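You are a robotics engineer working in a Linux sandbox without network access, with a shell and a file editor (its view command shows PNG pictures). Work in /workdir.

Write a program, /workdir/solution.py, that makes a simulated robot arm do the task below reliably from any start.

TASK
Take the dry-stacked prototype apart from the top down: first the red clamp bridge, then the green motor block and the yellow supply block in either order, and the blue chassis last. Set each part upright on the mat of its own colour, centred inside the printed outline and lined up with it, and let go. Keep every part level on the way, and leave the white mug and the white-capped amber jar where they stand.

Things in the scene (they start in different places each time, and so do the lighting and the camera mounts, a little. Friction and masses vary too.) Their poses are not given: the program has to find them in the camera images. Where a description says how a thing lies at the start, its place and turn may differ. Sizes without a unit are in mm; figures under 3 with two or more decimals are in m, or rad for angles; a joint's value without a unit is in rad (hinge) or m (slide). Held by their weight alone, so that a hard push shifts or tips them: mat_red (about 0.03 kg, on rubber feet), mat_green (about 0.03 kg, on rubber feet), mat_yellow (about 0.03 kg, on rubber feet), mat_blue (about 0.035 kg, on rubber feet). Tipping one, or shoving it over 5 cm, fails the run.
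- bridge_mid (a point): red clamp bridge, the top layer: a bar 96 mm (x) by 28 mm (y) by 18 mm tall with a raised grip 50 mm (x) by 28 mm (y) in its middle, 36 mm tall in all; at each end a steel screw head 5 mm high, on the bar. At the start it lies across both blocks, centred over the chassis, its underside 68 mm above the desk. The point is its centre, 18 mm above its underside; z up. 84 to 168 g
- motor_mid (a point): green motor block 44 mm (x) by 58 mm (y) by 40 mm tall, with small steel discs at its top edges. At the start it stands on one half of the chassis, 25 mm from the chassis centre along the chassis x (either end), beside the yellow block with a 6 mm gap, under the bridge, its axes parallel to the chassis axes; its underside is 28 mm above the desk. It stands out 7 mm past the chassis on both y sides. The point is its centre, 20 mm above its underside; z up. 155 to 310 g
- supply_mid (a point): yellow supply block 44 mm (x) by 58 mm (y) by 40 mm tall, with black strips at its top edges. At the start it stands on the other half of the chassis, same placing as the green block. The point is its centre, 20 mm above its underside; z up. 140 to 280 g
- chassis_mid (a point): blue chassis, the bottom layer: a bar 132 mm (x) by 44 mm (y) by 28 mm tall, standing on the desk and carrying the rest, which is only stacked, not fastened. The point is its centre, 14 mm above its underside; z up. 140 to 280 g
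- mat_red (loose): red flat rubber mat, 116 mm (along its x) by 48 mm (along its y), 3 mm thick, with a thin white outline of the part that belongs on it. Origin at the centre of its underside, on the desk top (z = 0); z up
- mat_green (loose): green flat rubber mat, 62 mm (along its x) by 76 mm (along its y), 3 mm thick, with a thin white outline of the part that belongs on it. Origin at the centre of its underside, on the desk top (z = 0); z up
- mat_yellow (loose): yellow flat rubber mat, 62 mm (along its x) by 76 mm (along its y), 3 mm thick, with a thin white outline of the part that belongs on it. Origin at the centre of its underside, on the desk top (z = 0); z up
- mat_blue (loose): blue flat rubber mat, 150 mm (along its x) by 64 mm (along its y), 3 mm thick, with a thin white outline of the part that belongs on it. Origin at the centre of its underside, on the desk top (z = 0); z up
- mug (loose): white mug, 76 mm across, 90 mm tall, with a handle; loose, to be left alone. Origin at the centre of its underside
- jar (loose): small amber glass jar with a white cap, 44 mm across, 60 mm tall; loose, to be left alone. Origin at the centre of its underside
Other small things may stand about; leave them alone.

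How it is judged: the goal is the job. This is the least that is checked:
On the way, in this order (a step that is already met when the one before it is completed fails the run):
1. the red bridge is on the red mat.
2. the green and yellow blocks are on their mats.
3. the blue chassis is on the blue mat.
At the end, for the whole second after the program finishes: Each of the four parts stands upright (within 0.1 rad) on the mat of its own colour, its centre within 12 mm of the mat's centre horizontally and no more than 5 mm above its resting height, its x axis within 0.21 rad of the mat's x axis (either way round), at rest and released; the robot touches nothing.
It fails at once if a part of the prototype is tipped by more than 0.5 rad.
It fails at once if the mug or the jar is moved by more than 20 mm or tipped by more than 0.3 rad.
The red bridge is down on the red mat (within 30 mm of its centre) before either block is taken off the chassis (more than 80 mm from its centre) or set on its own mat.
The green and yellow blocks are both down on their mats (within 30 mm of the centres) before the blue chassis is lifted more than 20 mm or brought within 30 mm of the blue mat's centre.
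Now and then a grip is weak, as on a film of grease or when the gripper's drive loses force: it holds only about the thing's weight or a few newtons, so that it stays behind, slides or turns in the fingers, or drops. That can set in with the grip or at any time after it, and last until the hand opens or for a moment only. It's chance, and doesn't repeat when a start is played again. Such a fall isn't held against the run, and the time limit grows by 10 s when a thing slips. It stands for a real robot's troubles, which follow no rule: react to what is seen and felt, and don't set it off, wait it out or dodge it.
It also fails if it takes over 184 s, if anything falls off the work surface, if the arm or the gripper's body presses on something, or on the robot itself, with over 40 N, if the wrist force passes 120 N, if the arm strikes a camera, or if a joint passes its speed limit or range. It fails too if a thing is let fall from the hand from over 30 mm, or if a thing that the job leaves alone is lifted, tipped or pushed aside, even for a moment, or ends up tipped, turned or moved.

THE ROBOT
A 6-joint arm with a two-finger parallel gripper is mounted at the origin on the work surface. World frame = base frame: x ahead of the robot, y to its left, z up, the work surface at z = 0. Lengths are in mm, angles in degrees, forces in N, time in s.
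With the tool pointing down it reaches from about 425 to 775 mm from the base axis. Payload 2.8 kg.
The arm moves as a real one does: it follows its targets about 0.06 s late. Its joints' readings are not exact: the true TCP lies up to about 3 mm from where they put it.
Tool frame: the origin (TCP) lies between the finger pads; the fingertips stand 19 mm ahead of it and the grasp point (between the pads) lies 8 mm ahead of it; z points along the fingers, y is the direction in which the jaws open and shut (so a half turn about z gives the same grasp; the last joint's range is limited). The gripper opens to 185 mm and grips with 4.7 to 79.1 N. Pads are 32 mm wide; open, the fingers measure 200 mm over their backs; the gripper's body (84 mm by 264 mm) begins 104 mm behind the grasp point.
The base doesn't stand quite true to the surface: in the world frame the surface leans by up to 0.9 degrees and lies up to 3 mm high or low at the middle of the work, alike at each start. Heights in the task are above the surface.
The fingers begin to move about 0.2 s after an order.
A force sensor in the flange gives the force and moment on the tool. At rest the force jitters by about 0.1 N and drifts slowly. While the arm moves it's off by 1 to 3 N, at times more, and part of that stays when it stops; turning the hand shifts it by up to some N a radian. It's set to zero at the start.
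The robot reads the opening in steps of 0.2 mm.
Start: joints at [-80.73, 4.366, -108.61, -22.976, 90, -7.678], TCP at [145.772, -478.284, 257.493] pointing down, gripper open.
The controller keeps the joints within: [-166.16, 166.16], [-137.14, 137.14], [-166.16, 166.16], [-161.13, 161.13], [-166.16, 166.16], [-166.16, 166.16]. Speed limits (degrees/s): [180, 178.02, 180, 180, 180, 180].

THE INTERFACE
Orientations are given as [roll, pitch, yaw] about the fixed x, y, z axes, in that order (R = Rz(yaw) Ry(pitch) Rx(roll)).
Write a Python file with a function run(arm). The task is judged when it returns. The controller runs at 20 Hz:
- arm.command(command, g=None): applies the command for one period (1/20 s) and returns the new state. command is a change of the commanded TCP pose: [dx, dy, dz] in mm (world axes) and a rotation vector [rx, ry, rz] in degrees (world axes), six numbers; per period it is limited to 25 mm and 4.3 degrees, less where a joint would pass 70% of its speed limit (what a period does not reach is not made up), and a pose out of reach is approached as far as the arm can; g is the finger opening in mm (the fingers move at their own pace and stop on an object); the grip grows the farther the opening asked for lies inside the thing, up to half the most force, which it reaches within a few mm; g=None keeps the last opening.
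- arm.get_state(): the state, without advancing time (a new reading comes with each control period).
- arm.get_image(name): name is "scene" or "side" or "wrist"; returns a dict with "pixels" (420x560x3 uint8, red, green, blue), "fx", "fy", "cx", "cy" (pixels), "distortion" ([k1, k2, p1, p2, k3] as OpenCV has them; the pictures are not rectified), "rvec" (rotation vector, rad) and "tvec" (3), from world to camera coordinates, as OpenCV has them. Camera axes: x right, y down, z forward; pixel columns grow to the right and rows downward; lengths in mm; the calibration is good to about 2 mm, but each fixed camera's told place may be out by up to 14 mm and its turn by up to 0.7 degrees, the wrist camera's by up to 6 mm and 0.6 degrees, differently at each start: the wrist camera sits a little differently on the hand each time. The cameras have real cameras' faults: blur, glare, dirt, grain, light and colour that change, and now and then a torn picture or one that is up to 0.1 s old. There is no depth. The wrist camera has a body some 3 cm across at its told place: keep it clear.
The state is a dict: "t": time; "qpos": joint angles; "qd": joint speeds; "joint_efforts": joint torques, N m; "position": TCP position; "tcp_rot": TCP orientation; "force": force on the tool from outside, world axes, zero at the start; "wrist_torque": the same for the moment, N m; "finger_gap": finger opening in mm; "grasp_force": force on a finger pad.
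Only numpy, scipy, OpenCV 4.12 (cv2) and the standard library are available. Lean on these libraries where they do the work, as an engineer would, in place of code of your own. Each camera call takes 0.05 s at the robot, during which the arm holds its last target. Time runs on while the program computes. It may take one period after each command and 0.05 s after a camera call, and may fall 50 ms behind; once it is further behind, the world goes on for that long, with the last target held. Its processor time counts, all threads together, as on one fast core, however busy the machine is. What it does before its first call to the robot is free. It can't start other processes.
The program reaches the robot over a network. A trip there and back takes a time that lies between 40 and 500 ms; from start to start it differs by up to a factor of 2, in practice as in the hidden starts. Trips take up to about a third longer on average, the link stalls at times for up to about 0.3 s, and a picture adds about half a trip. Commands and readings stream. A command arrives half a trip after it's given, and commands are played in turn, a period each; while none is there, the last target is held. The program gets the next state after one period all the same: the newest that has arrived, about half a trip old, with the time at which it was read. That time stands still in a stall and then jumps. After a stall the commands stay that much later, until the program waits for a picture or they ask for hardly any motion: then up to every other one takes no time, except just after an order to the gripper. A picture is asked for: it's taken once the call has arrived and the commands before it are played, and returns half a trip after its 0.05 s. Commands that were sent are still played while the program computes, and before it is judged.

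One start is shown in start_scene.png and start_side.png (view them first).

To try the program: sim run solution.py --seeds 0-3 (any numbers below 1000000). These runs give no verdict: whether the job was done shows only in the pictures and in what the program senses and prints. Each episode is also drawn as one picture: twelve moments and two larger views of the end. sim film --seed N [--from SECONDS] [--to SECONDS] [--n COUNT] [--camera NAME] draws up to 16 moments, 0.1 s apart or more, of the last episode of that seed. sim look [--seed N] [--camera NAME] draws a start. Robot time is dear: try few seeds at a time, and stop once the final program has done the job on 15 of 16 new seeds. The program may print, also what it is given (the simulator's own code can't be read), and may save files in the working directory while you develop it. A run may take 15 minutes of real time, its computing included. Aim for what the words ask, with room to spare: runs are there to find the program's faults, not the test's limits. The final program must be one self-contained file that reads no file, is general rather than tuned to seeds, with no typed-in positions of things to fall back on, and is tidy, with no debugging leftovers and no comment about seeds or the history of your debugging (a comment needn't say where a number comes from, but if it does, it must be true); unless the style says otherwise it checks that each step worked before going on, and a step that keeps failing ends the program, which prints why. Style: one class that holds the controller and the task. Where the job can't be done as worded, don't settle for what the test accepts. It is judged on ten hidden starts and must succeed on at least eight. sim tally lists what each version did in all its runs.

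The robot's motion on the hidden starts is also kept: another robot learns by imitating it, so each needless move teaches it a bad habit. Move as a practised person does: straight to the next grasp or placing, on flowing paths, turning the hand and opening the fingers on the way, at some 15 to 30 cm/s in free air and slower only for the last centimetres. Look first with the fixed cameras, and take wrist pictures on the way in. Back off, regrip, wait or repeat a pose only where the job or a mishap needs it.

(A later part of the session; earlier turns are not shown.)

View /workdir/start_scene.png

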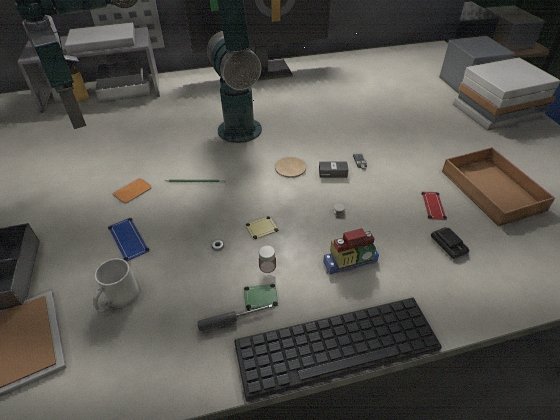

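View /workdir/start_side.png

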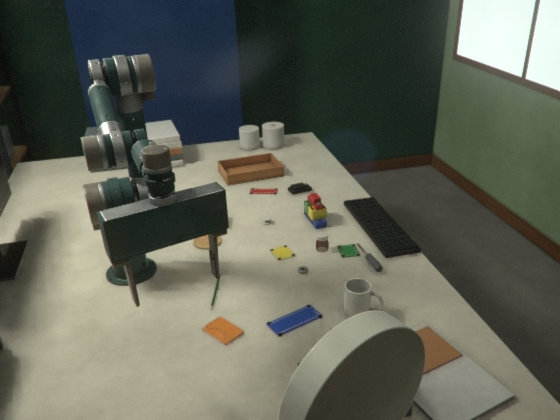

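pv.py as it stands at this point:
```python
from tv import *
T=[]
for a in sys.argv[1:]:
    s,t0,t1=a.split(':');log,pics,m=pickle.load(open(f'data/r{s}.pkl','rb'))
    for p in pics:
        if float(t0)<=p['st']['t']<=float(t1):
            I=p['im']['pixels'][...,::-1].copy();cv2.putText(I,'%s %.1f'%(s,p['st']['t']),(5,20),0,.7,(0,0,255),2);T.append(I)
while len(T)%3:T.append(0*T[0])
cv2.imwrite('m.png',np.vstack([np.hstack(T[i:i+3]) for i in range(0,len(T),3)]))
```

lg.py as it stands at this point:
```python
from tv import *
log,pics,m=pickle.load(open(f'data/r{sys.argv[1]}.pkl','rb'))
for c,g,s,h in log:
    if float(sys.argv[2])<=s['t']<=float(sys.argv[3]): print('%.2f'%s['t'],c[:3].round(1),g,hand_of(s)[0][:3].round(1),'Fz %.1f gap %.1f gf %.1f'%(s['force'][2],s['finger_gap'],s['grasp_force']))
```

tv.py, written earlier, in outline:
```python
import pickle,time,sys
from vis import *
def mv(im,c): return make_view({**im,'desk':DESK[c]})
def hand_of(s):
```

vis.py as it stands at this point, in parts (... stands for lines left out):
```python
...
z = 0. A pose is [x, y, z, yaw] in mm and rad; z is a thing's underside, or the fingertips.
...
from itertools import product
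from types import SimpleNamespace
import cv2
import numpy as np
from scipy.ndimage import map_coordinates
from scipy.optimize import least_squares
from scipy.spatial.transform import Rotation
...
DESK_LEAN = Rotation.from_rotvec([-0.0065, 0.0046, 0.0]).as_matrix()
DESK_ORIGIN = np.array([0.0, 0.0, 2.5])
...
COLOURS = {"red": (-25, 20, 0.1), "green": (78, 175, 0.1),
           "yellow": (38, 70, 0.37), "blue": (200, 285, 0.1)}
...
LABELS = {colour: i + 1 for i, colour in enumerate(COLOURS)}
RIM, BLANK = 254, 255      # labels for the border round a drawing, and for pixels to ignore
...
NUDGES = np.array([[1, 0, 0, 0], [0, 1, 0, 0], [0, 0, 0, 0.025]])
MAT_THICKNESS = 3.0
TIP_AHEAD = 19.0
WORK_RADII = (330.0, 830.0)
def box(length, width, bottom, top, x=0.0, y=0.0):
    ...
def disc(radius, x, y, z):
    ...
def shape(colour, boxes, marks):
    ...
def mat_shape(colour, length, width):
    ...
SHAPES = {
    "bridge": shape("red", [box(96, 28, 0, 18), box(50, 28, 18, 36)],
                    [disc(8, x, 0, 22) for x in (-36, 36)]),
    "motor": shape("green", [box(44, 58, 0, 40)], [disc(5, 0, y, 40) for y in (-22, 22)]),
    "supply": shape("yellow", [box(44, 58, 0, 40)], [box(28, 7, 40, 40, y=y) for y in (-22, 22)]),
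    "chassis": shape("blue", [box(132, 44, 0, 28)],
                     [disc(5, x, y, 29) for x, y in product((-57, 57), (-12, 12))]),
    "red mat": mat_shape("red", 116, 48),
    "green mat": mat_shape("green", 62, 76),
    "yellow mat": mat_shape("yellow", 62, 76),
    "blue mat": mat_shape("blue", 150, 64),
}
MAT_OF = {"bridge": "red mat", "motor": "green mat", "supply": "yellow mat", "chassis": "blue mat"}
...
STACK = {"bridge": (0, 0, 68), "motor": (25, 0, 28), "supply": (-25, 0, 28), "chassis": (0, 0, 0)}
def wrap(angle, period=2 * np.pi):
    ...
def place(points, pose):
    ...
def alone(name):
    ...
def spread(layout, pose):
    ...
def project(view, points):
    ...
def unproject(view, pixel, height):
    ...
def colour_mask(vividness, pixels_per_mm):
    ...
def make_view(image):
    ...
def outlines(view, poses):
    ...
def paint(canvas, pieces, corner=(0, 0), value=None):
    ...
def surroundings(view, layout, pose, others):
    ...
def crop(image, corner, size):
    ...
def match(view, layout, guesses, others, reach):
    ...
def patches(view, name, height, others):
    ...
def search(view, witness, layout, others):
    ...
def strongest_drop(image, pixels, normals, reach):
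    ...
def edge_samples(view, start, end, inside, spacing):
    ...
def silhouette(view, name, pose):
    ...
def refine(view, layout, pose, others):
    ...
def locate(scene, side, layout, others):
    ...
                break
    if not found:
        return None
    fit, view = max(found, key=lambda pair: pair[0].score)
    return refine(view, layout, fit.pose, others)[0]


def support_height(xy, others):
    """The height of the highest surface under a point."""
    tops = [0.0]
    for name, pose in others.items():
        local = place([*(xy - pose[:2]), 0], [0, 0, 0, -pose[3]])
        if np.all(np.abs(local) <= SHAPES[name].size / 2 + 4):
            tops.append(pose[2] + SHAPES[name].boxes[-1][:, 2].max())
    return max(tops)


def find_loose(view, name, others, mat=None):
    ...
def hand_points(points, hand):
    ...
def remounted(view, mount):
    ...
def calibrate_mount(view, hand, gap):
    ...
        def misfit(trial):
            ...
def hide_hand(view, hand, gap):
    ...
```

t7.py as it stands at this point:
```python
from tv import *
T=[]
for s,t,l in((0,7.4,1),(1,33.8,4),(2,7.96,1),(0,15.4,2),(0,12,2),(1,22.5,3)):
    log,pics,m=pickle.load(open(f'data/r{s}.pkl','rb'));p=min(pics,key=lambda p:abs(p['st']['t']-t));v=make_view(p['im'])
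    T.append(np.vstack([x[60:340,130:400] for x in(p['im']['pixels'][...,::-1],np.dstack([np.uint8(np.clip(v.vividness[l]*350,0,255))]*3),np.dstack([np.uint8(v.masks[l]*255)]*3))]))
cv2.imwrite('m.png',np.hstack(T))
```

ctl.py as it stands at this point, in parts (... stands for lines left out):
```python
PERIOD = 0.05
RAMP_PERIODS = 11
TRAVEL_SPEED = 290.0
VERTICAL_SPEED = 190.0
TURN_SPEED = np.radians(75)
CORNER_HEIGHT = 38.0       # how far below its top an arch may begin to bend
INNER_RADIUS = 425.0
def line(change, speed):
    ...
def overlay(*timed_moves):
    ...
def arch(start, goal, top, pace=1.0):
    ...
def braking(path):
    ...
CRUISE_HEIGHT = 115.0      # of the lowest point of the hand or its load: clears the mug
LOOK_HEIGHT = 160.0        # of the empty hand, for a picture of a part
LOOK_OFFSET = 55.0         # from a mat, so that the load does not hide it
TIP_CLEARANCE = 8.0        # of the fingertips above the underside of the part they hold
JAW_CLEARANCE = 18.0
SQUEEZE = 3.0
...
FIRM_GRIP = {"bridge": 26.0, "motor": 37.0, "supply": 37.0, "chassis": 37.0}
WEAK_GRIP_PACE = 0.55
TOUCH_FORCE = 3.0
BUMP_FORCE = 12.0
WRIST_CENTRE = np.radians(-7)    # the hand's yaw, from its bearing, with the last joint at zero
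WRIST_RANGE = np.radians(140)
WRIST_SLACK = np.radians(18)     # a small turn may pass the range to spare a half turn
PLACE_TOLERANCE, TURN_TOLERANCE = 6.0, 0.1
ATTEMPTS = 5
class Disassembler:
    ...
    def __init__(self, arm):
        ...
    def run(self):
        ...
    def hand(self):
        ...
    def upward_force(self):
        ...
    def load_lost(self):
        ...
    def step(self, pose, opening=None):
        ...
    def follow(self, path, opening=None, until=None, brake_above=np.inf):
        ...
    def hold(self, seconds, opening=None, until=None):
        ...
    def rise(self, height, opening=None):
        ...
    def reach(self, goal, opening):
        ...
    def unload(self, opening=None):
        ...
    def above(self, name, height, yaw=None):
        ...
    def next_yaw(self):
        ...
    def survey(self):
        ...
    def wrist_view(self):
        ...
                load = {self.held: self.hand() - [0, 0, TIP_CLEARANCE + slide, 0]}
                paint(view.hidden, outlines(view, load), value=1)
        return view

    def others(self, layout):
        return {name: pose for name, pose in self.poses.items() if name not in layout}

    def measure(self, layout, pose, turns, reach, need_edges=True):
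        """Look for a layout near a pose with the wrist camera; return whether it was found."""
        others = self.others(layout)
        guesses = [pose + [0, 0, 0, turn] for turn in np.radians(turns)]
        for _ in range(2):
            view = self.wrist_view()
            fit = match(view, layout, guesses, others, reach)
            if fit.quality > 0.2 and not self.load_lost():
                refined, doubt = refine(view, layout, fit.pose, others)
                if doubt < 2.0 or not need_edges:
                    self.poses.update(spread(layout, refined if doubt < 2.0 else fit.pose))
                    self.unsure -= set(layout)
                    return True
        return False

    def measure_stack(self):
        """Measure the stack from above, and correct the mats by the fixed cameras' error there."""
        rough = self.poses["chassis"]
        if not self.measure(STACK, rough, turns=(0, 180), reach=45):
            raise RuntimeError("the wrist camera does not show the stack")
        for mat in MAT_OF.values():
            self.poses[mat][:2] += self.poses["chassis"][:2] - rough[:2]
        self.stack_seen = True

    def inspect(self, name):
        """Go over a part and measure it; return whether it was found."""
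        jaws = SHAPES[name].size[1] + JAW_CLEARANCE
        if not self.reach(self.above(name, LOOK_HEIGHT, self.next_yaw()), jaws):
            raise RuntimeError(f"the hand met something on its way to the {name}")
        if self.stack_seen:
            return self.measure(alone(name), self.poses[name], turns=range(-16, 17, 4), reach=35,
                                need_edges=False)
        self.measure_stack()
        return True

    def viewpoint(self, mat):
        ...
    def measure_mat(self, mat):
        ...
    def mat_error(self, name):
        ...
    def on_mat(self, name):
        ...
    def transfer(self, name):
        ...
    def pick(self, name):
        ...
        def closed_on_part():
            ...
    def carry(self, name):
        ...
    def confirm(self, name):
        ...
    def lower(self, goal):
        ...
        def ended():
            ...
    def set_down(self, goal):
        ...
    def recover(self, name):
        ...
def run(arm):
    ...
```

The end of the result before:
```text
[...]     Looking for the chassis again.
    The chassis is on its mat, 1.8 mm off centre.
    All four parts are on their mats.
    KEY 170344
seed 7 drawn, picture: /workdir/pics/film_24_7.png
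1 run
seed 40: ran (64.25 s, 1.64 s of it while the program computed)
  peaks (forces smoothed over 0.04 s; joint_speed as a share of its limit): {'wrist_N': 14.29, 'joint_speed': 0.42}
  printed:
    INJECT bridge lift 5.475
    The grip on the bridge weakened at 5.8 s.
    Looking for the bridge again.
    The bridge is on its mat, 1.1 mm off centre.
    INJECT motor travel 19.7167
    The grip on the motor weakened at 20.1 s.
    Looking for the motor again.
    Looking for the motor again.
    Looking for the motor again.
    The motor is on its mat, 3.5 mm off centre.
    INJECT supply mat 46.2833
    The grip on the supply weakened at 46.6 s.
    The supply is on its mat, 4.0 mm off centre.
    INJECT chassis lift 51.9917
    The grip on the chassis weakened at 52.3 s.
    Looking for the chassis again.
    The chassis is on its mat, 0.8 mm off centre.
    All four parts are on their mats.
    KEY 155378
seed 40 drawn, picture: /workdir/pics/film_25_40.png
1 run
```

```bash
cd /workdir; python3 pv.py 40:20:41 40:47:50; python3 lg.py 40 22 36 | awk 'NR%7==0'
```

View /workdir/m.png

```text
22.55 [ 595.3 -122.3  160. ] 76.0 [ 609.3 -119.9  161.7] Fz -0.3 gap 76.0 gf 0.0
22.92 [ 518.7 -136.7  160. ] 76.0 [ 539.8 -132.5  161.4] Fz -0.3 gap 76.0 gf 0.0
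23.52 [ 492.  -141.7  160. ] 76.0 [ 492.8 -142.   161.9] Fz 0.1 gap 76.0 gf 0.0
23.87 [ 499.5 -148.4  146.9] 76.0 [ 493.6 -144.2  157.1] Fz 0.3 gap 76.0 gf 0.0
24.22 [ 503.3 -151.8   88.5] 76.0 [ 505.6 -153.6  112.4] Fz 0.3 gap 76.0 gf 0.0
24.56 [ 503.3 -151.8   27.7] 76.0 [ 505.2 -153.3   50.6] Fz 0.8 gap 76.0 gf 0.0
24.92 [ 503.3 -151.8    8. ] 55.0 [ 503.7 -152.7    8.8] Fz -0.2 gap 76.0 gf 0.0
25.27 [ 503.3 -151.8    8. ] 55.0 [ 503.4 -152.5    8.4] Fz 0.4 gap 67.2 gf 0.0
25.62 [ 503.3 -151.8    8. ] 55.0 [ 503.1 -152.4    8.2] Fz 0.2 gap 55.1 gf 0.0
25.97 [ 503.3 -151.8    8. ] 55.0 [ 503.4 -152.5    8.8] Fz -0.0 gap 55.1 gf 0.0
26.32 [ 503.3 -151.8    8. ] 76.0 [ 503.3 -152.6    8.8] Fz 0.3 gap 55.1 gf 0.0
26.67 [ 503.3 -151.8   15.9] None [ 503.8 -152.8   10.6] Fz -0.2 gap 75.8 gf 0.0
27.01 [ 503.3 -151.8   70.6] None [ 499.9 -151.4   47.7] Fz -0.1 gap 76.0 gf 0.0
27.34 [ 503.3 -151.8  132.6] None [ 500.4 -152.2  108.1] Fz -0.5 gap 76.0 gf 0.0
27.71 [ 503.3 -151.8  159.9] None [ 501.7 -153.2  158.3] Fz 0.5 gap 76.0 gf 0.0
28.32 [ 502.9 -151.8  160. ] 76.0 [ 503.2 -152.4  161.3] Fz 0.3 gap 76.0 gf 0.0
28.67 [ 500.9 -151.6  160. ] 76.0 [ 503.2 -152.4  161.3] Fz 1.3 gap 76.0 gf 0.0
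29.03 [ 498.8 -151.4  160. ] 76.0 [ 501.5 -151.7  161.2] Fz -0.4 gap 76.0 gf 0.0
29.38 [ 496.6 -151.3  160. ] 76.0 [ 499.1 -150.6  160.8] Fz -0.3 gap 76.0 gf 0.0
29.73 [ 495.4 -151.2  160. ] 76.0 [ 497.4 -149.8  160.7] Fz 0.6 gap 76.0 gf 0.0
30.49 [ 497.3 -152.7  152.1] 76.0 [ 496.6 -152.5  161.4] Fz 1.0 gap 76.0 gf 0.0
30.87 [ 499.9 -154.8   97.4] 76.0 [ 500.6 -155.8  119.7] Fz 0.3 gap 76.0 gf 0.0
31.19 [ 499.9 -154.8   35.4] 76.0 [ 500.5 -155.8   61.4] Fz 0.2 gap 76.0 gf 0.0
31.57 [ 499.9 -154.8    8.1] 76.0 [ 499.3 -155.3   10.5] Fz -0.6 gap 76.0 gf 0.0
31.92 [ 499.9 -154.8    8. ] 55.0 [ 500.1 -155.6    9.2] Fz 0.2 gap 72.9 gf 0.0
32.24 [ 499.9 -154.8    9.8] None [ 500.1 -155.6    9.2] Fz 0.3 gap 57.8 gf 39.5
32.61 [ 499.9 -154.8   52.2] None [ 495.6 -153.8   28.2] Fz -2.8 gap 57.8 gf 39.5
32.96 [ 508.9 -155.   110.1] None [ 498.6 -155.7   90.5] Fz -2.2 gap 57.8 gf 39.5
33.31 [ 549.  -155.4  123. ] None [ 532.4 -158.2  125.1] Fz -0.6 gap 57.8 gf 39.5
33.67 [ 589.  -155.9  123. ] None [ 575.3 -158.7  123.6] Fz -2.4 gap 57.8 gf 39.5
34.21 [ 598.1 -156.   123. ] None [ 597.  -157.6  123.9] Fz -1.5 gap 57.8 gf 39.5
34.56 [ 633.5 -154.   115.1] None [ 612.4 -155.9  123.2] Fz -2.1 gap 57.8 gf 39.5
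34.91 [ 652.5 -152.9   59.7] None [ 641.3 -153.9  109.4] Fz -0.5 gap 57.8 gf 39.5
35.27 [ 652.5 -152.9   16. ] None [ 653.7 -153.7   48.5] Fz -1.6 gap 57.8 gf 39.5
35.61 [ 652.5 -152.9   11.9] None [ 652.9 -153.2   15.1] Fz -2.2 gap 57.8 gf 39.5
35.97 [ 652.5 -152.9    9.6] None [ 653.1 -153.2   13. ] Fz 2.3 gap 57.8 gf 39.5
```

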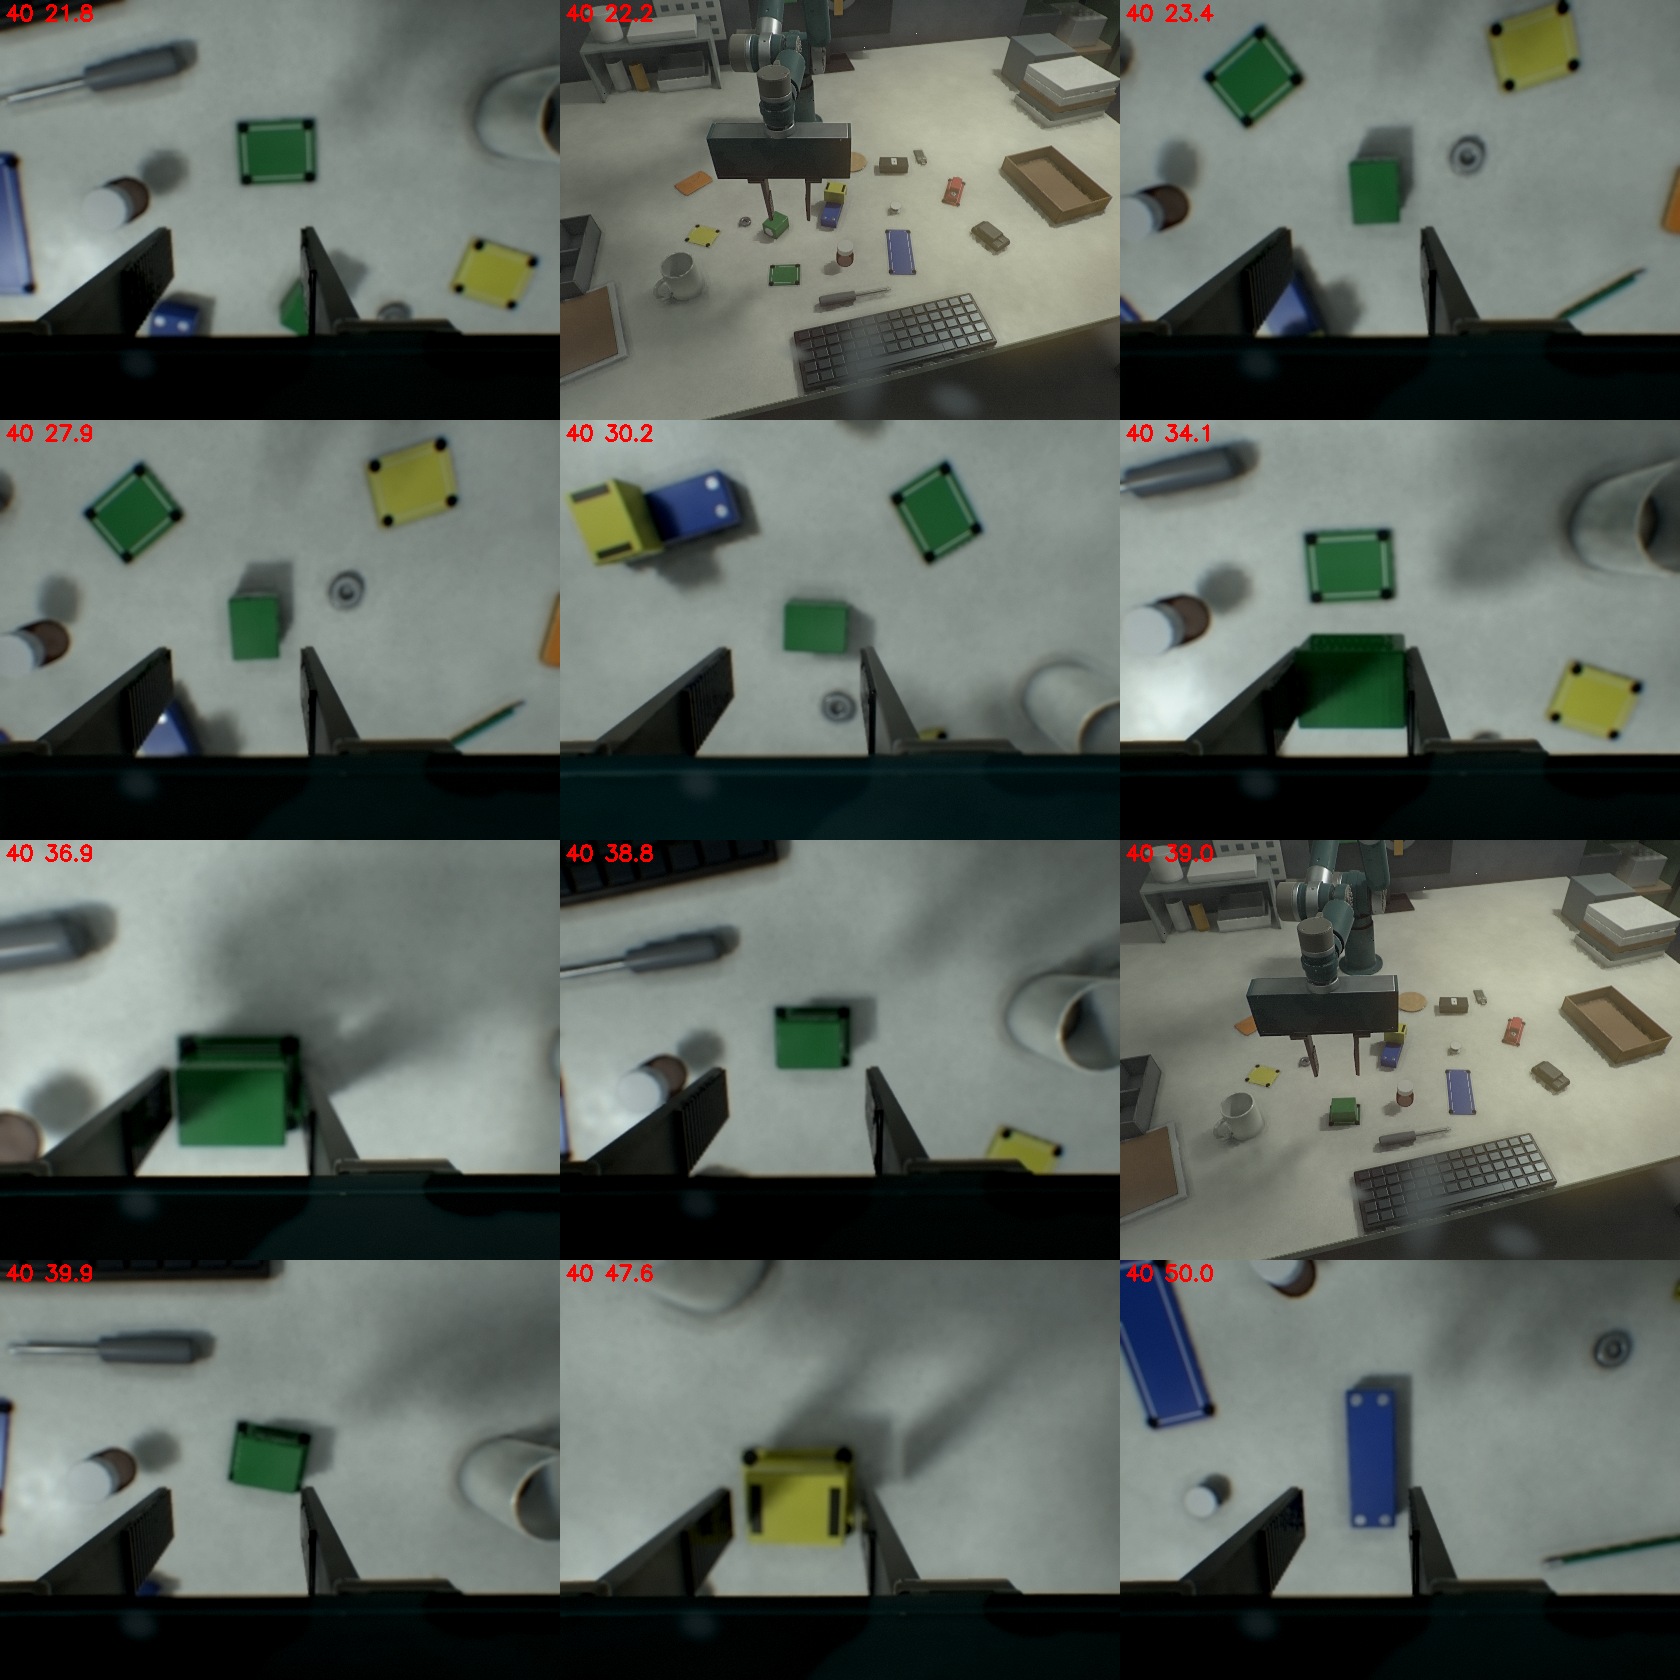

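```bash
cd /workdir; export OMP_NUM_THREADS=1 OPENBLAS_NUM_THREADS=1; python3 - <<'E'
def rep(s,a,b):
    assert s.count(a)==1,(s.count(a),a)
    return s.replace(a,b)
s=open('vis.py').read()
s=rep(s,'def support_height(','''def marks_shown(view, name, pose):
    """The share of a part's top marks that show as gaps in its colour: low if it has toppled."""
    marks = [piece for piece in outlines(view, {name: pose}) if piece[0] == 0]
    expected = paint(np.zeros_like(view.hidden), marks, value=1) > view.hidden
    mask = view.masks[SHAPES[name].label]
    gaps = cv2.morphologyEx(mask, cv2.MORPH_BLACKHAT, np.ones((31, 31)))
    return gaps[expected].sum() / max(expected.sum(), 1)


def support_height(''')
open('vis.py','w').write(s)
E
cat > t10.py <<'E'
from tv import *
for s in ['0','i7','i8','i9','7','40']:
    log,pics,m=pickle.load(open(f'data/r{s}.pkl','rb'));o=[]
    for p in pics:
        if p['cam']!='wrist' or p['st']['t']<6 or p['held']: continue
        h=hand_of(p['st'])[0];P=p['poses']
        n=min([k for k in MAT_OF if k in P],key=lambda k:np.linalg.norm(P[k][:2]-h[:2]))
        if h[2]<100 or np.linalg.norm(P[n][:2]-h[:2])>6: continue
        v=remounted(make_view(p['im']),m);hide_hand(v,h,p['st']['finger_gap'])
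        f=match(v,alone(n),[P[n]+[0,0,0,y] for y in np.radians([*range(-16,17,4),82,90,98])],{a:b for a,b in P.items() if a!=n},35)
        o.append('%s@%.0f q%.2f m%.2f'%(n,p['st']['t'],f.quality,marks_shown(v,n,f.pose) if f.pose is not None else -1))
    print(s,' | '.join(o))
E
python3 t10.py
```

```text
0 motor@12 q0.77 m1.00 | supply@20 q0.86 m0.68 | chassis@29 q0.96 m0.60
i7 bridge@14 q0.90 m0.94 | motor@23 q0.86 m0.93 | motor@28 q0.79 m1.00 | supply@38 q0.80 m0.68 | supply@44 q0.92 m0.70 | chassis@52 q0.94 m0.52 | chassis@62 q0.43 m0.45 | chassis@62 q0.43 m0.46 | chassis@63 q0.49 m0.57 | chassis@63 q0.50 m0.57
i8 bridge@12 q0.02 m0.04 | bridge@12 q0.02 m0.01 | bridge@14 q0.13 m0.39 | bridge@14 q0.13 m0.38
i9 bridge@12 q0.89 m0.94 | motor@20 q0.84 m0.89 | motor@25 q0.76 m1.00 | supply@34 q0.70 m0.75 | supply@40 q0.82 m0.61 | chassis@48 q0.95 m0.28 | chassis@56 q0.77 m0.44
7 bridge@16 q0.93 m0.93 | motor@25 q0.84 m0.92 | motor@30 q0.77 m1.00 | supply@40 q0.79 m0.72 | supply@46 q0.93 m0.69 | chassis@55 q0.94 m0.52 | chassis@63 q0.64 m0.63
40 bridge@9 q0.84 m0.94 | motor@17 q0.82 m0.70 | motor@23 q0.86 m0.00 | motor@30 q0.84 m0.00 | motor@40 q0.25 m0.00 | supply@42 q0.73 m0.69 | chassis@50 q0.96 m0.55 | chassis@55 q0.93 m0.54
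```

```bash
cd /workdir; python3 - <<'E'
def rep(s,a,b):
    assert s.count(a)==1,(s.count(a),a)
    return s.replace(a,b)
s=open('ctl.py').read()
a=s.index('    def measure(');b=s.index('    def measure_stack')
s=s[:a]+'''    def measure(self, layout, pose, turns, reach):
        """Look for a layout near a pose with the wrist camera; return whether it was found."""
        others = self.others(layout)
        guesses = [pose + [0, 0, 0, turn] for turn in np.radians(turns)]
        name = next(iter(layout))
        for _ in range(2):
            view = self.wrist_view()
            fit = match(view, layout, guesses, others, reach)
            if fit.quality < 0.25 or self.load_lost():
                continue
            refined, doubt = refine(view, layout, fit.pose, others)
            found = sharp = doubt < 2.0
            if len(layout) == 1 and name in MAT_OF:
                # A lone part may have toppled, and on its own mat it shows no edges of colour.
                found = marks_shown(view, name, fit.pose) > 0.15
            if found:
                self.poses.update(spread(layout, refined if sharp else fit.pose))
                self.unsure -= set(layout)
                return True
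        return False

'''+s[b:]
s=rep(s,'''            return self.measure(alone(name), self.poses[name], turns=range(-16, 17, 4), reach=35,
                                need_edges=False)
''','''            turns = (*range(-16, 17, 4), 82, 90, 98)
            return self.measure(alone(name), self.poses[name], turns, reach=35)
''')
open('ctl.py','w').write(s)
E
cat vis.py ctl.py > solution.py; python3 -m pyflakes solution.py 2>&1 | head; sed -n '/^# -* paths/,$p' solution.py; wc -l solution.py
```

```bash
cd /workdir; sim run solution.py --seeds 100-107
```

```text
# ---------------------------------------------------------------- paths

PERIOD = 0.05
RAMP_PERIODS = 11
TRAVEL_SPEED = 290.0
VERTICAL_SPEED = 190.0
TURN_SPEED = np.radians(75)
CORNER_HEIGHT = 38.0       # how far below its top an arch may begin to bend
INNER_RADIUS = 425.0


def line(change, speed):
    """A straight move, eased in and out, as one offset from its start for each period."""
    duration = max(np.linalg.norm(change[:3]) / speed, abs(change[3]) / TURN_SPEED)
    speeds = np.convolve(np.ones(int(duration / PERIOD) + 1), np.hanning(RAMP_PERIODS + 2)[1:-1])
    return np.outer(np.cumsum(speeds) / speeds.sum(), change)


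def overlay(*timed_moves):
    """The sum of moves, each given as (first period, offsets)."""
    length = max(first + len(move) for first, move in timed_moves)
    total = np.zeros((length, 4))
    for first, move in timed_moves:
        total[first:] += np.pad(move, [(0, length - first - len(move)), (0, 0)], mode="edge")
    return total


def arch(start, goal, top, pace=1.0):
    """Poses that rise to a height, cross over and come down on a goal, with rounded corners."""
    rise, fall = max(top - start[2], 0), max(top - goal[2], 0)
    up = line([0, 0, rise, 0], pace * VERTICAL_SPEED)
    down = line([0, 0, -fall, 0], pace * VERTICAL_SPEED)
    across = line(goal - start - up[-1] - down[-1], pace * TRAVEL_SPEED)

    # Bow the crossing outwards where a straight line would pass too near the base.
    xy = start[:2] + across[:, :2]
    radii = np.linalg.norm(xy, axis=1)
    covered = np.linalg.norm(across[:, :2], axis=1)
    sag = np.interp(covered, covered[[0, -1]], radii[[0, -1]]) - radii
    needed = min(INNER_RADIUS, radii[0], radii[-1]) - radii
    across[:, :2] += xy * (np.clip(np.max(needed / (sag + 1)), 0, 1) * sag / radii)[:, None]

    # The crossing hardly moves in its first and last two periods, so they may overlap further.
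    leave = max(np.sum(up[:, 2] < max(rise - CORNER_HEIGHT, rise / 3)) - 2, 0)
    arrive = max(leave + len(across) - 2 - np.sum(down[:, 2] > -min(CORNER_HEIGHT, fall / 2)), 0)
    return start + overlay((0, up), (leave, across), (arrive if fall else 0, down))


def braking(path):
    """Poses that come to a stop along the start of a path."""
    moments = np.cumsum([0.8, 0.6, 0.4, 0.2])
    return np.transpose([np.interp(moments, range(len(path)), axis) for axis in path.T])


# ---------------------------------------------------------------- the task

CRUISE_HEIGHT = 115.0      # of the lowest point of the hand or its load: clears the mug
LOOK_HEIGHT = 160.0        # of the empty hand, for a picture of a part
LOOK_OFFSET = 55.0         # from a mat, so that the load does not hide it
TIP_CLEARANCE = 8.0        # of the fingertips above the underside of the part they hold
JAW_CLEARANCE = 18.0
SQUEEZE = 3.0
# The finger force below which a grip counts as weak; the bridge is the lightest part.
FIRM_GRIP = {"bridge": 26.0, "motor": 37.0, "supply": 37.0, "chassis": 37.0}
WEAK_GRIP_PACE = 0.55
TOUCH_FORCE = 3.0
BUMP_FORCE = 12.0
WRIST_CENTRE = np.radians(-7)    # the hand's yaw, from its bearing, with the last joint at zero
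WRIST_RANGE = np.radians(140)
WRIST_SLACK = np.radians(18)     # a small turn may pass the range to spare a half turn
PLACE_TOLERANCE, TURN_TOLERANCE = 6.0, 0.1
ATTEMPTS = 5


class Disassembler:
    """Drives the arm and carries out the task."""

    def __init__(self, arm):
        self.arm = arm
        self.state = arm.get_state()
        self.target = self.hand()
        self.mount = np.zeros(6)
        self.to_do = list(MAT_OF)
        self.poses = {}            # of the things that stand on the desk
        self.unsure = set(SHAPES)  # things that the wrist camera has yet to measure
        self.stack_seen = False
        self.held = None
        self.grip_weakened = False

    def run(self):
        try:
            self.survey()
            while self.to_do:
                self.transfer(self.to_do[0])
                self.to_do.pop(0)
            self.rise(70.0)
            print("All four parts are on their mats.")
        except RuntimeError as reason:
            print(f"Stopped: {reason}.")

    # ---- moving and feeling

    def hand(self):
        """The measured pose of the fingertips."""
        turn = Rotation.from_euler("xyz", self.state["tcp_rot"], degrees=True)
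        axes = DESK_LEAN.T @ turn.as_matrix()
        tips = DESK_LEAN.T @ (self.state["position"] - DESK_ORIGIN) + TIP_AHEAD * axes[:, 2]
        return np.append(tips, np.arctan2(axes[1, 0], axes[0, 0]))

    def upward_force(self):
        return self.state["force"][2]

    def load_lost(self):
        """Whether the jaws have closed past the width of the part that they held."""
        gap = self.state["finger_gap"]
        return self.held is not None and gap < SHAPES[self.held].size[1] - SQUEEZE / 2

    def step(self, pose, opening=None):
        """Command a pose for one period."""
        change = pose - self.target
        turn = np.degrees(change[3]) * DESK_LEAN[:, 2]
        self.state = self.arm.command([*DESK_LEAN @ change[:3], *turn], opening)
        self.target = pose.copy()
        weak = self.held and self.state["grasp_force"] < FIRM_GRIP[self.held]
        if weak and not self.grip_weakened:
            print(f"The grip on the {self.held} weakened at {self.state['t']:.1f} s.")
            self.grip_weakened = True

    def follow(self, path, opening=None, until=None, brake_above=np.inf):
        """Run through a path; return True if until() cut it short.

        The stop is gradual above the given height, and at once below it.
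        """
        for i, pose in enumerate(path):
            self.step(pose, opening)
            if until is not None and until():
                if pose[2] > brake_above:
                    self.follow(braking(path[i:]))
                return True
        return False

    def hold(self, seconds, opening=None, until=None):
        return self.follow([self.target] * round(seconds / PERIOD), opening, until)

    def rise(self, height, opening=None):
        climb = [0, 0, max(height - self.target[2], 0), 0]
        self.follow(self.target + line(climb, VERTICAL_SPEED), opening)

    def reach(self, goal, opening):
        """Arch over to a pose, setting the empty jaws on the way; return False on a bump."""
        top = max(CRUISE_HEIGHT, self.target[2]) if goal[2] < CRUISE_HEIGHT else CRUISE_HEIGHT
        path = arch(self.target, goal, top)
        clear = np.argmax(path[:, 2] > path[:, 2].max() - 60)
        free = self.upward_force()
        self.follow(path[:clear])
        if self.follow(path[clear:], opening, lambda: self.upward_force() > free + BUMP_FORCE):
            self.unload()
            return False
        return True

    def unload(self, opening=None):
        """Stop pressing down: bring the commanded height back to the measured one."""
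        excess = np.clip(self.hand()[2] - self.target[2], 0, None)
        periods = int(excess / 15) + 1
        for _ in range(periods):
            self.step(self.target + [0, 0, excess / periods, 0], opening)

    def above(self, name, height, yaw=None):
        """The hand's pose over a thing and in line with it, whichever way round is nearer yaw."""
        yaw = self.target[3] if yaw is None else yaw
        pose = self.poses[name]
        return np.r_[pose[:2], height, yaw + wrap(pose[3] - yaw, np.pi)]

    def next_yaw(self):
        """The hand's yaw at its next stop that makes for the least turning over the whole job."""
        stops = [self.poses[thing] for part in self.to_do for thing in (part, MAT_OF[part])
                 if thing in self.poses]
        now = self.target[3]
        choices = []
        for x, y, _, yaw in stops:
            centre = np.arctan2(y, x) + WRIST_CENTRE
            yaws = centre + wrap(yaw - centre, np.pi) + np.array([-np.pi, 0, np.pi])
            arrived = not choices and np.linalg.norm(self.target[:2] - [x, y]) < 100
            slack = WRIST_SLACK * (arrived & (np.abs(yaws - now) < WRIST_SLACK))
            choices.append(yaws[np.abs(yaws - centre) < WRIST_RANGE + slack])
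        return min(product(*choices), key=lambda plan: np.sum(np.diff([now, *plan]) ** 2))[0]

    # ---- looking

    def survey(self):
        """Find the stack and the mats with the fixed cameras, and calibrate the wrist camera."""
        self.arm.command([0, 0, 0, *Rotation.from_matrix(DESK_LEAN).as_rotvec(degrees=True)])
        missing = [STACK] + [alone(mat) for mat in MAT_OF.values()]
        for _ in range(ATTEMPTS):
            scene, side = (make_view(self.arm.get_image(camera)) for camera in ("scene", "side"))
            while missing and (pose := locate(scene, side, missing[0], self.poses)) is not None:
                self.poses.update(spread(missing.pop(0), pose))
            if not missing:
                break
        else:
            raise RuntimeError(f"the fixed cameras do not show the {', '.join(missing[0])}")
        for _ in range(ATTEMPTS):
            view = make_view(self.arm.get_image("wrist"))
            self.state = self.arm.get_state()
            self.mount, misfit = calibrate_mount(view, self.hand(), self.state["finger_gap"])
            if misfit < 1.5 and np.abs(self.mount[:3]).max() < 10:
                return
        raise RuntimeError("the wrist camera does not show the finger pads")

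    def wrist_view(self):
        """A wrist picture, with the gripper and its load masked."""
        view = remounted(make_view(self.arm.get_image("wrist")), self.mount)
        self.state = self.arm.get_state()
        hide_hand(view, self.hand(), self.state["finger_gap"])
        if self.held:
            for slide in (0, 20) if self.grip_weakened else (0,):
                load = {self.held: self.hand() - [0, 0, TIP_CLEARANCE + slide, 0]}
                paint(view.hidden, outlines(view, load), value=1)
        return view

    def others(self, layout):
        return {name: pose for name, pose in self.poses.items() if name not in layout}

    def measure(self, layout, pose, turns, reach):
        """Look for a layout near a pose with the wrist camera; return whether it was found."""
        others = self.others(layout)
        guesses = [pose + [0, 0, 0, turn] for turn in np.radians(turns)]
        name = next(iter(layout))
        for _ in range(2):
            view = self.wrist_view()
            fit = match(view, layout, guesses, others, reach)
            if fit.quality < 0.25 or self.load_lost():
                continue
            refined, doubt = refine(view, layout, fit.pose, others)
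            found = sharp = doubt < 2.0
            if len(layout) == 1 and name in MAT_OF:
                # A lone part may have toppled, and on its own mat it shows no edges of colour.
                found = marks_shown(view, name, fit.pose) > 0.15
            if found:
                self.poses.update(spread(layout, refined if sharp else fit.pose))
                self.unsure -= set(layout)
                return True
        return False

    def measure_stack(self):
        """Measure the stack from above, and correct the mats by the fixed cameras' error there."""
        rough = self.poses["chassis"]
        if not self.measure(STACK, rough, turns=(0, 180), reach=45):
            raise RuntimeError("the wrist camera does not show the stack")
        for mat in MAT_OF.values():
            self.poses[mat][:2] += self.poses["chassis"][:2] - rough[:2]
        self.stack_seen = True

    def inspect(self, name):
        """Go over a part and measure it; return whether it was found."""
        jaws = SHAPES[name].size[1] + JAW_CLEARANCE
        if not self.reach(self.above(name, LOOK_HEIGHT, self.next_yaw()), jaws):
            raise RuntimeError(f"the hand met something on its way to the {name}")
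        if self.stack_seen:
            turns = (*range(-16, 17, 4), 82, 90, 98)
            return self.measure(alone(name), self.poses[name], turns, reach=35)
        self.measure_stack()
        return True

    def viewpoint(self, mat):
        """A pose short of a mat on the way to it, with the mat ahead of the load or beside it."""
        pose = self.above(mat, CRUISE_HEIGHT + TIP_CLEARANCE, self.next_yaw())
        dx, dy = pose[:2] - self.target[:2]
        heading = pose[3] + np.clip(wrap(np.arctan2(dy, dx) - pose[3]), -1.3, 1.3)
        return pose - LOOK_OFFSET * np.array([np.cos(heading), np.sin(heading), 0, 0])

    def measure_mat(self, mat):
        """Measure a mat from here or, failing that, from higher up and further back."""
        for attempt in range(2):
            if attempt:
                over = self.above(mat, LOOK_HEIGHT)
                self.follow(arch(self.target, np.append(place([-90, 0, 0], over), over[3]), 0))
            found = self.measure(alone(mat), self.poses[mat], turns=(-12, 0, 12, 90), reach=45)
            if found or self.load_lost():
                return
        raise RuntimeError(f"the wrist camera does not show the {mat}")

    def mat_error(self, name):
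        """How far a part stands from its mat's centre, and how far it is turned from its axis."""
        error = self.poses[name] - self.poses[MAT_OF[name]]
        return np.hypot(*error[:2]), abs(wrap(error[3], np.pi))

    def on_mat(self, name):
        offset, turn = self.mat_error(name)
        measured = MAT_OF[name] not in self.unsure
        return measured and offset < PLACE_TOLERANCE and turn < TURN_TOLERANCE

    # ---- the steps of the job

    def transfer(self, name):
        """Bring one part to its mat, picking it up again after any mishap."""
        for _ in range(ATTEMPTS):
            if not (self.pick(name) and self.carry(name)):
                self.recover(name)
            if self.on_mat(name):
                print(f"The {name} is on its mat, {self.mat_error(name)[0]:.1f} mm off centre.")
                return
        raise RuntimeError(f"the {name} is not on its mat after {ATTEMPTS} tries")

    def pick(self, name):
        """Grip a part across its width; return whether the jaws have it."""
        if name in self.unsure and not self.inspect(name):
            return False
        width = SHAPES[name].size[1]
        grasp = self.above(name, self.poses[name][2] + TIP_CLEARANCE)
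        change = grasp - self.target
        if np.linalg.norm(change[:3]) > 40:
            if not self.reach(self.above(name, grasp[2], self.next_yaw()), width + JAW_CLEARANCE):
                return False
        elif np.linalg.norm(change[:3]) > 2:
            self.follow(self.target + line(change, VERTICAL_SPEED))

        def closed_on_part():
            return abs(self.state["finger_gap"] - width) < SQUEEZE / 2

        self.hold(1.2, width - SQUEEZE,
                  until=lambda: closed_on_part() and self.state["grasp_force"] > FIRM_GRIP[name])
        if not closed_on_part():
            return False
        self.held, self.grip_weakened = name, False
        del self.poses[name]
        return True

    def carry(self, name):
        """Set the load on its mat, or back where it was if the grip weakens on lifting it.

        Return False if the part is not known to stand where it was put.
        """
        mat, origin = MAT_OF[name], self.target
        viewpoint = self.viewpoint(mat)
        if self.follow(arch(origin, viewpoint, viewpoint[2]),
                       until=lambda: self.grip_weakened, brake_above=0):
            if self.load_lost():
                return False
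            if np.linalg.norm(self.target[:2] - origin[:2]) < 25:
                return self.set_down(origin)
            if self.follow(arch(self.target, viewpoint, viewpoint[2], WEAK_GRIP_PACE),
                           until=self.load_lost, brake_above=0):
                return False
        self.measure_mat(mat)
        goal = self.above(mat, MAT_THICKNESS + TIP_CLEARANCE, self.next_yaw())
        return self.set_down(goal) and self.confirm(name)

    def confirm(self, name):
        """Check a part just released on its mat. If the picture is unclear, go by the grip."""
        fit = match(self.wrist_view(), alone(name), [self.poses[name]], self.others([name]), 15)
        if fit.quality < 0.45:
            return not self.grip_weakened
        self.poses[name] = fit.pose
        return self.on_mat(name)

    def lower(self, goal):
        """Bring the load down on a goal, slowly at the end, until it is felt to rest or is lost."""
        # After a weak grip the part may hang lower in the jaws, so the slow stretch is longer.
        wary = self.grip_weakened
        stretch, speed, pace = (24.0, 18.0, WEAK_GRIP_PACE) if wary else (3.5, 6.5, 1.0)
        stretch = np.clip(self.target[2] - goal[2], 0, stretch)
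        path = arch(self.target, goal + [0, 0, stretch, 0], self.target[2], pace)
        creep = np.outer(np.arange(0, stretch + 3, speed * PERIOD), [0, 0, -1, 0])
        free = self.upward_force()

        def ended():
            limit = TOUCH_FORCE if self.hand()[2] < goal[2] + 3 else BUMP_FORCE
            return self.load_lost() or self.upward_force() > free + limit

        self.follow(overlay((0, path), (len(path) - 5, creep)),
                    until=lambda: ended() or self.grip_weakened != wary, brake_above=goal[2] + 55)
        if self.grip_weakened != wary and not self.hold(0.3, until=ended):
            self.lower(goal)

    def set_down(self, goal):
        """Lower the load until it rests and let go; return False if it is lost first."""
        if not self.load_lost():
            self.lower(goal)
        if self.load_lost():
            return False
        name = self.held
        if self.hand()[2] > goal[2] + SHAPES[name].size[2]:
            self.unload()
            raise RuntimeError(f"something is in the way under the {name}")
        self.held = None
        width = SHAPES[name].size[1]
        self.unload(width + JAW_CLEARANCE)
        if not self.hold(2.0, until=lambda: self.state["finger_gap"] > width + 1):
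            raise RuntimeError("the gripper does not open")
        self.poses[name] = goal - [0, 0, TIP_CLEARANCE, 0]
        return True

    def recover(self, name):
        """Find a part that fell, stayed behind or is not where it was thought to be."""
        print(f"Looking for the {name} again.")
        self.held = None
        self.unsure.update(self.to_do)
        self.hold(0.3, max(self.state["finger_gap"] + 6, SHAPES[name].size[1] + JAW_CLEARANCE))
        self.rise(LOOK_HEIGHT)
        mat = self.poses[MAT_OF[name]][:2]
        for camera in ("wrist", "scene", "side", "wrist"):
            self.poses.pop(name, None)
            close_up = camera == "wrist"
            view = self.wrist_view() if close_up else make_view(self.arm.get_image(camera))
            near_mat = close_up and np.linalg.norm(self.target[:2] - mat) < 130
            pose = find_loose(view, name, self.poses, mat if near_mat else None)
            if pose is not None:
                self.poses[name] = pose
                if self.inspect(name):
                    return
        raise RuntimeError(f"the {name} is nowhere to be seen standing upright")


def run(arm):
    cv2.setNumThreads(1)
    Disassembler(arm).run()
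843 solution.py
```

```text
seed 100: ran (43.07 s, 0.78 s of it while the program computed)
  peaks (forces smoothed over 0.04 s; joint_speed as a share of its limit): {'wrist_N': 30.25, 'joint_speed': 0.43}
  printed:
    The bridge is on its mat, 0.8 mm off centre.
    The motor is on its mat, 1.3 mm off centre.
    The supply is on its mat, 1.8 mm off centre.
    The grip on the chassis weakened at 32.8 s.
    The chassis is on its mat, 4.9 mm off centre.
    All four parts are on their mats.
seed 101: ran (37.8 s, 0.69 s of it while the program computed)
  peaks (forces smoothed over 0.04 s; joint_speed as a share of its limit): {'wrist_N': 24.32, 'joint_speed': 0.34}
  printed:
    The bridge is on its mat, 2.0 mm off centre.
    The motor is on its mat, 2.9 mm off centre.
    The supply is on its mat, 1.7 mm off centre.
    The chassis is on its mat, 1.9 mm off centre.
    All four parts are on their mats.
seed 102: ran (41.0 s, 0.66 s of it while the program computed)
  peaks (forces smoothed over 0.04 s; joint_speed as a share of its limit): {'wrist_N': 19.58, 'joint_speed': 0.6}
  printed:
    The bridge is on its mat, 1.6 mm off centre.
    The motor is on its mat, 4.9 mm off centre.
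    The supply is on its mat, 0.8 mm off centre.
    The chassis is on its mat, 3.2 mm off centre.
    All four parts are on their mats.
seed 103: ran (34.4 s, 0.72 s of it while the program computed)
  peaks (forces smoothed over 0.04 s; joint_speed as a share of its limit): {'wrist_N': 11.79, 'joint_speed': 0.4}
  printed:
    The bridge is on its mat, 2.0 mm off centre.
    The motor is on its mat, 0.8 mm off centre.
    The supply is on its mat, 1.2 mm off centre.
    The chassis is on its mat, 0.8 mm off centre.
    All four parts are on their mats.
seed 104: ran (40.38 s, 0.43 s of it while the program computed)
  peaks (forces smoothed over 0.04 s; joint_speed as a share of its limit): {'wrist_N': 16.15, 'joint_speed': 0.3}
  printed:
    The bridge is on its mat, 0.8 mm off centre.
    The motor is on its mat, 1.6 mm off centre.
    The supply is on its mat, 1.2 mm off centre.
    The chassis is on its mat, 2.0 mm off centre.
    All four parts are on their mats.
seed 105: ran (37.97 s, 0.42 s of it while the program computed)
  peaks (forces smoothed over 0.04 s; joint_speed as a share of its limit): {'wrist_N': 20.41, 'joint_speed': 0.35}
  printed:
    The bridge is on its mat, 1.3 mm off centre.
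    The motor is on its mat, 1.2 mm off centre.
    The supply is on its mat, 0.6 mm off centre.
    The chassis is on its mat, 1.2 mm off centre.
    All four parts are on their mats.
seed 106: ran (35.44 s, 0.54 s of it while the program computed)
  peaks (forces smoothed over 0.04 s; joint_speed as a share of its limit): {'wrist_N': 18.78, 'joint_speed': 0.54}
  printed:
    The bridge is on its mat, 0.0 mm off centre.
    The motor is on its mat, 1.5 mm off centre.
    The supply is on its mat, 1.2 mm off centre.
    The chassis is on its mat, 2.3 mm off centre.
    All four parts are on their mats.
seed 107: ran (37.37 s, 0.47 s of it while the program computed)
  peaks (forces smoothed over 0.04 s; joint_speed as a share of its limit): {'wrist_N': 18.3, 'joint_speed': 0.31}
  printed:
    The grip on the bridge weakened at 5.7 s.
    The bridge is on its mat, 1.8 mm off centre.
    The motor is on its mat, 0.5 mm off centre.
    The supply is on its mat, 2.2 mm off centre.
    The chassis is on its mat, 2.4 mm off centre.
    All four parts are on their mats.
seed 100 drawn, picture: /workdir/pics/film_33_100.png
seed 101 drawn, picture: /workdir/pics/film_33_101.png
seed 102 drawn, picture: /workdir/pics/film_33_102.png
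seed 103 drawn, picture: /workdir/pics/film_33_103.png
seed 104 drawn, picture: /workdir/pics/film_33_104.png
seed 105 drawn, picture: /workdir/pics/film_33_105.png
seed 106 drawn, picture: /workdir/pics/film_33_106.png
seed 107 drawn, picture: /workdir/pics/film_33_107.png
8 run
```

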